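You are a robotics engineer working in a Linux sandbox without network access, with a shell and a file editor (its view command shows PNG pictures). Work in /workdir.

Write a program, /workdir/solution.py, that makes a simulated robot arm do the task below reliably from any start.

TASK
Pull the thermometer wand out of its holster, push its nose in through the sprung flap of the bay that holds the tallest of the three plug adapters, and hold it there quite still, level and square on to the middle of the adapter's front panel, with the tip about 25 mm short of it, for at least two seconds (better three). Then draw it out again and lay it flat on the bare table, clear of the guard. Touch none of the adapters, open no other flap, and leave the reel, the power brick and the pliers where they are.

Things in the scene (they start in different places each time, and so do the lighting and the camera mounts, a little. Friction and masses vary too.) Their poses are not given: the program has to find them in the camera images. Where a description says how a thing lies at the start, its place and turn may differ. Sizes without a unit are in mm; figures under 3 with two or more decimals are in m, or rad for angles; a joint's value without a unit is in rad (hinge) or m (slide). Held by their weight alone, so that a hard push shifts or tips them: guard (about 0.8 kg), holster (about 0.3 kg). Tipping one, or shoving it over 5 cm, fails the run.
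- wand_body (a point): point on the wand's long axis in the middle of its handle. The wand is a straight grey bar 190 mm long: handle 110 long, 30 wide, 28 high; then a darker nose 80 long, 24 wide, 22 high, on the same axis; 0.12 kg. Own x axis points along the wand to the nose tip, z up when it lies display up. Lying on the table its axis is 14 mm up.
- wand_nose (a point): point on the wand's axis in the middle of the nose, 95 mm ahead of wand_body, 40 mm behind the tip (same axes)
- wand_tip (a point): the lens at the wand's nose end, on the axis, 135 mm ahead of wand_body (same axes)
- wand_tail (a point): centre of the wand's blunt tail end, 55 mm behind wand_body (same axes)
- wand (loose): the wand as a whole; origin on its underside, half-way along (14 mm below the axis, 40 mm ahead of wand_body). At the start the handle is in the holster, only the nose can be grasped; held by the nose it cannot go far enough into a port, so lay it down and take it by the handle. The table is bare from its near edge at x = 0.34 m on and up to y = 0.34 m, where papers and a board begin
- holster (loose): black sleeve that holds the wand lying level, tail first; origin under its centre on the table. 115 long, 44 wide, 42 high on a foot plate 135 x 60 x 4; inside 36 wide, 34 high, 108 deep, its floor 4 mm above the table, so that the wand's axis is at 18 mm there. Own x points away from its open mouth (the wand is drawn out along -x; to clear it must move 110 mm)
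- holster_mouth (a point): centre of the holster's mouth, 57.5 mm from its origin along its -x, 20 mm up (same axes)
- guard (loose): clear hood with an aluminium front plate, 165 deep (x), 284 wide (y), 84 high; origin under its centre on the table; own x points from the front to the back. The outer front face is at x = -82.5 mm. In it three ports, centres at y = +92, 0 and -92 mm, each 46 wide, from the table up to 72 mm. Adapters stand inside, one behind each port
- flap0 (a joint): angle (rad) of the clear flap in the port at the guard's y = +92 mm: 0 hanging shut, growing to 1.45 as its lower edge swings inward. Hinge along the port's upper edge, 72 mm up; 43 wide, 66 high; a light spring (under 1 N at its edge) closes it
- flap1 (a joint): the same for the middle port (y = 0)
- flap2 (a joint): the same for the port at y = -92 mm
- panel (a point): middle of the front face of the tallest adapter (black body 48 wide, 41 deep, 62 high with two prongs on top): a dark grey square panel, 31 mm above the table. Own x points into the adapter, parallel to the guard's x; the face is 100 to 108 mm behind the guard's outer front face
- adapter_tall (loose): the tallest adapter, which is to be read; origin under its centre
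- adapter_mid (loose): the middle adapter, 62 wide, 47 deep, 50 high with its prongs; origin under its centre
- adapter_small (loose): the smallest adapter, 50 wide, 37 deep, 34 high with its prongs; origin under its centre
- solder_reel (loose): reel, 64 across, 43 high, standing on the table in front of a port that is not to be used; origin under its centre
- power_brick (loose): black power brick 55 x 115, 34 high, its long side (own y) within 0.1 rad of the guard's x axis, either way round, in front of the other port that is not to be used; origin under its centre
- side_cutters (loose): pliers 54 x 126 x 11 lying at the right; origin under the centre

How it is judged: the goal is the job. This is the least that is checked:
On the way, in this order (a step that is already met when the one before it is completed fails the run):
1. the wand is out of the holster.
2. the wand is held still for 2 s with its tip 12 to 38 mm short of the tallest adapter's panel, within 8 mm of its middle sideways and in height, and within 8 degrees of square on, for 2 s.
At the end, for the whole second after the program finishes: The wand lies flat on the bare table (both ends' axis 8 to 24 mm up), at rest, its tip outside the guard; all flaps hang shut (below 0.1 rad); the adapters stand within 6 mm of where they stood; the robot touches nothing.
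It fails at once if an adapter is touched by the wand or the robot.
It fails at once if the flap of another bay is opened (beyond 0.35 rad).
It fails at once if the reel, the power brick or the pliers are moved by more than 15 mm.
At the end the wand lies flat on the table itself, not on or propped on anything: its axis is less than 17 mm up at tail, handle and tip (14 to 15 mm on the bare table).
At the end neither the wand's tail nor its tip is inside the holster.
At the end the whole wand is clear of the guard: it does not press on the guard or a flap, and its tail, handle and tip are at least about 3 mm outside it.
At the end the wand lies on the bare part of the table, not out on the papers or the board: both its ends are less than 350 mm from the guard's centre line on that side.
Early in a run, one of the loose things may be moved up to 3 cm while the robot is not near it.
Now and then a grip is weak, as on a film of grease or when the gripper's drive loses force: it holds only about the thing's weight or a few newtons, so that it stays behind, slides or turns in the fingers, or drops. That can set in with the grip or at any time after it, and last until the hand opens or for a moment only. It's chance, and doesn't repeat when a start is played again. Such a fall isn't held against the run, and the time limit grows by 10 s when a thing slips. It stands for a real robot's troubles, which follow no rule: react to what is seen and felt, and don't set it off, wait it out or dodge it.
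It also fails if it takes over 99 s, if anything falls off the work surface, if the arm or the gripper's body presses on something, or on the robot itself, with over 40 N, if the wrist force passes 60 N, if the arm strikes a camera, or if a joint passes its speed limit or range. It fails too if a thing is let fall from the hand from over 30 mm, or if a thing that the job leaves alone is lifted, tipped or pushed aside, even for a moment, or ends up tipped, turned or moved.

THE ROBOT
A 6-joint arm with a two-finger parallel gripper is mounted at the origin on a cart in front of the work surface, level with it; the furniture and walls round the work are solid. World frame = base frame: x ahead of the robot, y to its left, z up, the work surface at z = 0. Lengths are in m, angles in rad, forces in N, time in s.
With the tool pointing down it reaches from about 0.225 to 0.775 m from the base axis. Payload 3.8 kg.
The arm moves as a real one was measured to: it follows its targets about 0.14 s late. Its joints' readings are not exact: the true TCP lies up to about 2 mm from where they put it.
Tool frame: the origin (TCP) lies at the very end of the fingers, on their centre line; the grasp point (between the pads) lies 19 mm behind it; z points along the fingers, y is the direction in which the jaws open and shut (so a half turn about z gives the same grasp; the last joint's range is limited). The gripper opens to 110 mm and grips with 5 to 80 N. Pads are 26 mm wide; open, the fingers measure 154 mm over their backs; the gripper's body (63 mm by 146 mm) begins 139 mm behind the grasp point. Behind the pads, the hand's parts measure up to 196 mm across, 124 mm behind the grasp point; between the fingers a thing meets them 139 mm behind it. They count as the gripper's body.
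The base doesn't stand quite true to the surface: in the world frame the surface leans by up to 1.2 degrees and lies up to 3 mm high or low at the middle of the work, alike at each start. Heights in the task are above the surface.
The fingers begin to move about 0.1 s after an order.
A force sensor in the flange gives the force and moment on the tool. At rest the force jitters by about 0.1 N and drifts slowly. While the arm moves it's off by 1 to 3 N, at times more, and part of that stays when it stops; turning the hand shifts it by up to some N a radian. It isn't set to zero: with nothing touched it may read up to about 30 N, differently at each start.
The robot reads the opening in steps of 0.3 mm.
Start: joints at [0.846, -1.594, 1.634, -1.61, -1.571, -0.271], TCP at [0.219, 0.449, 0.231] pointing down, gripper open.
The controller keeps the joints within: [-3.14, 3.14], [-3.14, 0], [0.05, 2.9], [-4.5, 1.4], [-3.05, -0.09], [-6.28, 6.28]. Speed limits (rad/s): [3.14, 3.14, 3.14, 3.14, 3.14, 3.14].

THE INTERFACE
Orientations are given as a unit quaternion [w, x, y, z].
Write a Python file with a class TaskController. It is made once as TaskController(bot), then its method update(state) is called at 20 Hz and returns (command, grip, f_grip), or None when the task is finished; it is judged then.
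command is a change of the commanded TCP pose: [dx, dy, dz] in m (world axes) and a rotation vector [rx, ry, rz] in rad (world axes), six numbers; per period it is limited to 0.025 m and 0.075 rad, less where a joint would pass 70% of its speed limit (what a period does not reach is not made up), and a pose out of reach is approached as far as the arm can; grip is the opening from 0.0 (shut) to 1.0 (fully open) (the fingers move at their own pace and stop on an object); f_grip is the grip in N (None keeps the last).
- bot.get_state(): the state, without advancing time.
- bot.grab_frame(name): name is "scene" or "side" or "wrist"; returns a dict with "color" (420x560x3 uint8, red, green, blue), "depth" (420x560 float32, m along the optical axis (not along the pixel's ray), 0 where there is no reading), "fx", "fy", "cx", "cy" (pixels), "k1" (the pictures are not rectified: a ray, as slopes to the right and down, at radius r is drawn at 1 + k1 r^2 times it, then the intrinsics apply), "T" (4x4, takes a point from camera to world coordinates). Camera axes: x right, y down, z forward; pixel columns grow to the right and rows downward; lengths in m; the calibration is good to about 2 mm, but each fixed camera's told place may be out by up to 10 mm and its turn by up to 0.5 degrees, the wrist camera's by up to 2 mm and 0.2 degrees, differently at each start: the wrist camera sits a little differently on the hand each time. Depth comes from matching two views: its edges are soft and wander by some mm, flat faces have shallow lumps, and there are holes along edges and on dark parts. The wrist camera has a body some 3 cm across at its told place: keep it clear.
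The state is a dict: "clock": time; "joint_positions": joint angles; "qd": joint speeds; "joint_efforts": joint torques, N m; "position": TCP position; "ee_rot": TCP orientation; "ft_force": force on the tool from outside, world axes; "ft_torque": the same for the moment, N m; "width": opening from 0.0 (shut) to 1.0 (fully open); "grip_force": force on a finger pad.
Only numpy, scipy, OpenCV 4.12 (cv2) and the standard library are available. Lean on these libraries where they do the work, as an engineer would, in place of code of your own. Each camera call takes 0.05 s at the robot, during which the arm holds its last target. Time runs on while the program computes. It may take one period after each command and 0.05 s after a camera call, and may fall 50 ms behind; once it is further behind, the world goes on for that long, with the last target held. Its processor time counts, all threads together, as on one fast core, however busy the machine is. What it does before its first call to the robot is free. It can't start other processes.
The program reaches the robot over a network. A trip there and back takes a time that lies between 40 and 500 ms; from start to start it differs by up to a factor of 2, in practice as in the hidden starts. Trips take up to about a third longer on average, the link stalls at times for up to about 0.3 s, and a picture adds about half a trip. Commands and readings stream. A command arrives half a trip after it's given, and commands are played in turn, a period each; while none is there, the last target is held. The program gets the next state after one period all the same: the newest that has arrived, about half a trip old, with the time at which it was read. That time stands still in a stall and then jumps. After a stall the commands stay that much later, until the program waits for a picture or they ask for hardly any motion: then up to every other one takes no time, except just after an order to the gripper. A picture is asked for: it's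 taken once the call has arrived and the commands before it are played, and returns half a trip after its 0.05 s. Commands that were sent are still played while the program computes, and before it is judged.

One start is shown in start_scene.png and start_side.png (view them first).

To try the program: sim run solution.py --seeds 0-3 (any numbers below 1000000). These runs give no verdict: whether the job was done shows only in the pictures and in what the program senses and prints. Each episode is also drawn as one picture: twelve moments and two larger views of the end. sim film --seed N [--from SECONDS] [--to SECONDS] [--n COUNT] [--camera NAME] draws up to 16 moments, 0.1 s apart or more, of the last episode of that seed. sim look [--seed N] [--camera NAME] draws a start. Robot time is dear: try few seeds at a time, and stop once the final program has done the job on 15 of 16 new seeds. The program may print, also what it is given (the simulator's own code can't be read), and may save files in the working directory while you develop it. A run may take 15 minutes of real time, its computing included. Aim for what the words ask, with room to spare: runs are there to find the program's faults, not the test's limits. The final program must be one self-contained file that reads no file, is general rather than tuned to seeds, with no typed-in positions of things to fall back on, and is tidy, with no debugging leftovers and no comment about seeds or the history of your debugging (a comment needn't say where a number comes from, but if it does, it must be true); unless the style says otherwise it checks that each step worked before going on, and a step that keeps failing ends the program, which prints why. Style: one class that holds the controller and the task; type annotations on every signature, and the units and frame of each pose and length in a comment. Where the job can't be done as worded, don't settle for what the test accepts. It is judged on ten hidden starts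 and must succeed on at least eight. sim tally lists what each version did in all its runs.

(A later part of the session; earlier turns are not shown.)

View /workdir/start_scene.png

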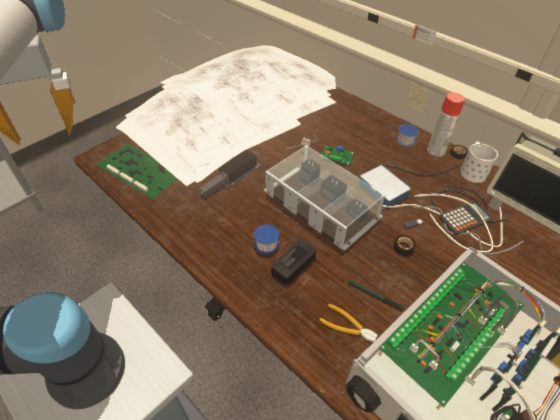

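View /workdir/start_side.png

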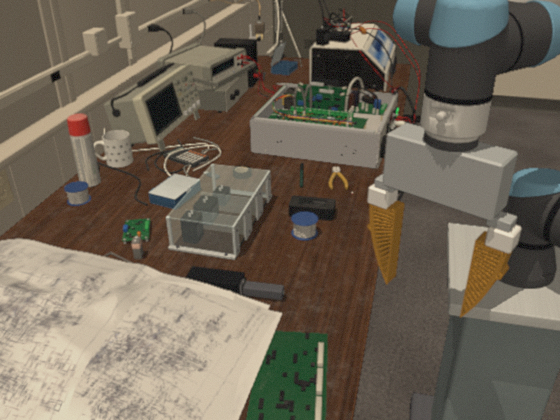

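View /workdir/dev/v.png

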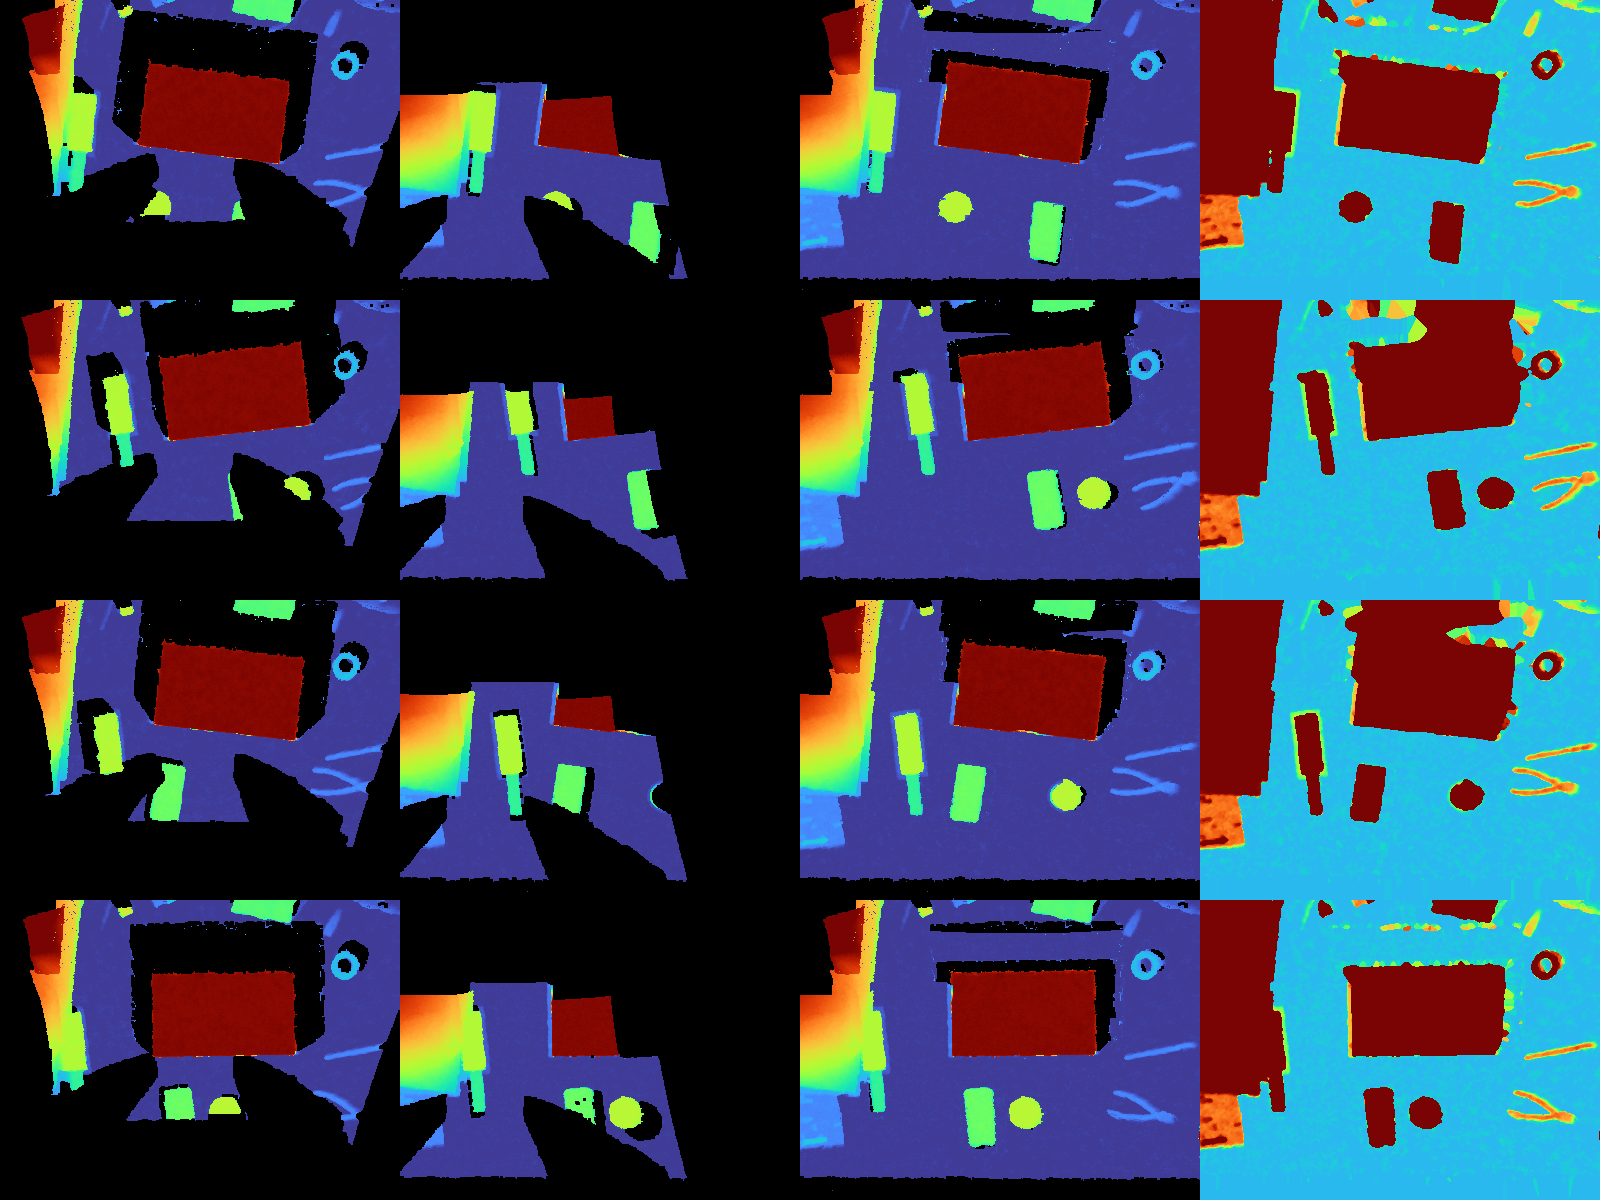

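```bash
cd /workdir; for s in $(seq 5 24); do sim look --seed $s >/dev/null; done; python3 -c "
import cv2,numpy as np
i=[cv2.resize(cv2.imread(f'pics/look_{s}.png')[120:350,130:410],None,fx=1.4,fy=1.4) for s in range(5,25)]
cv2.imwrite('dev/l.png',np.vstack([np.hstack(i[k:k+5]) for k in range(0,20,5)]))"; sim tally
```

View /workdir/dev/l.png

```text
version 1, dev/cap.py: 2 runs, on seeds 0-1; peak wrist force 0 N, highest fall 0 mm, largest shift of a thing to be left alone 0 mm
version 2, dev/cap.py: 4 runs, on seeds 0-3; peak wrist force 1 N, highest fall 0 mm, largest shift of a thing to be left alone 0 mm
The program as it stands hasn't run.
```

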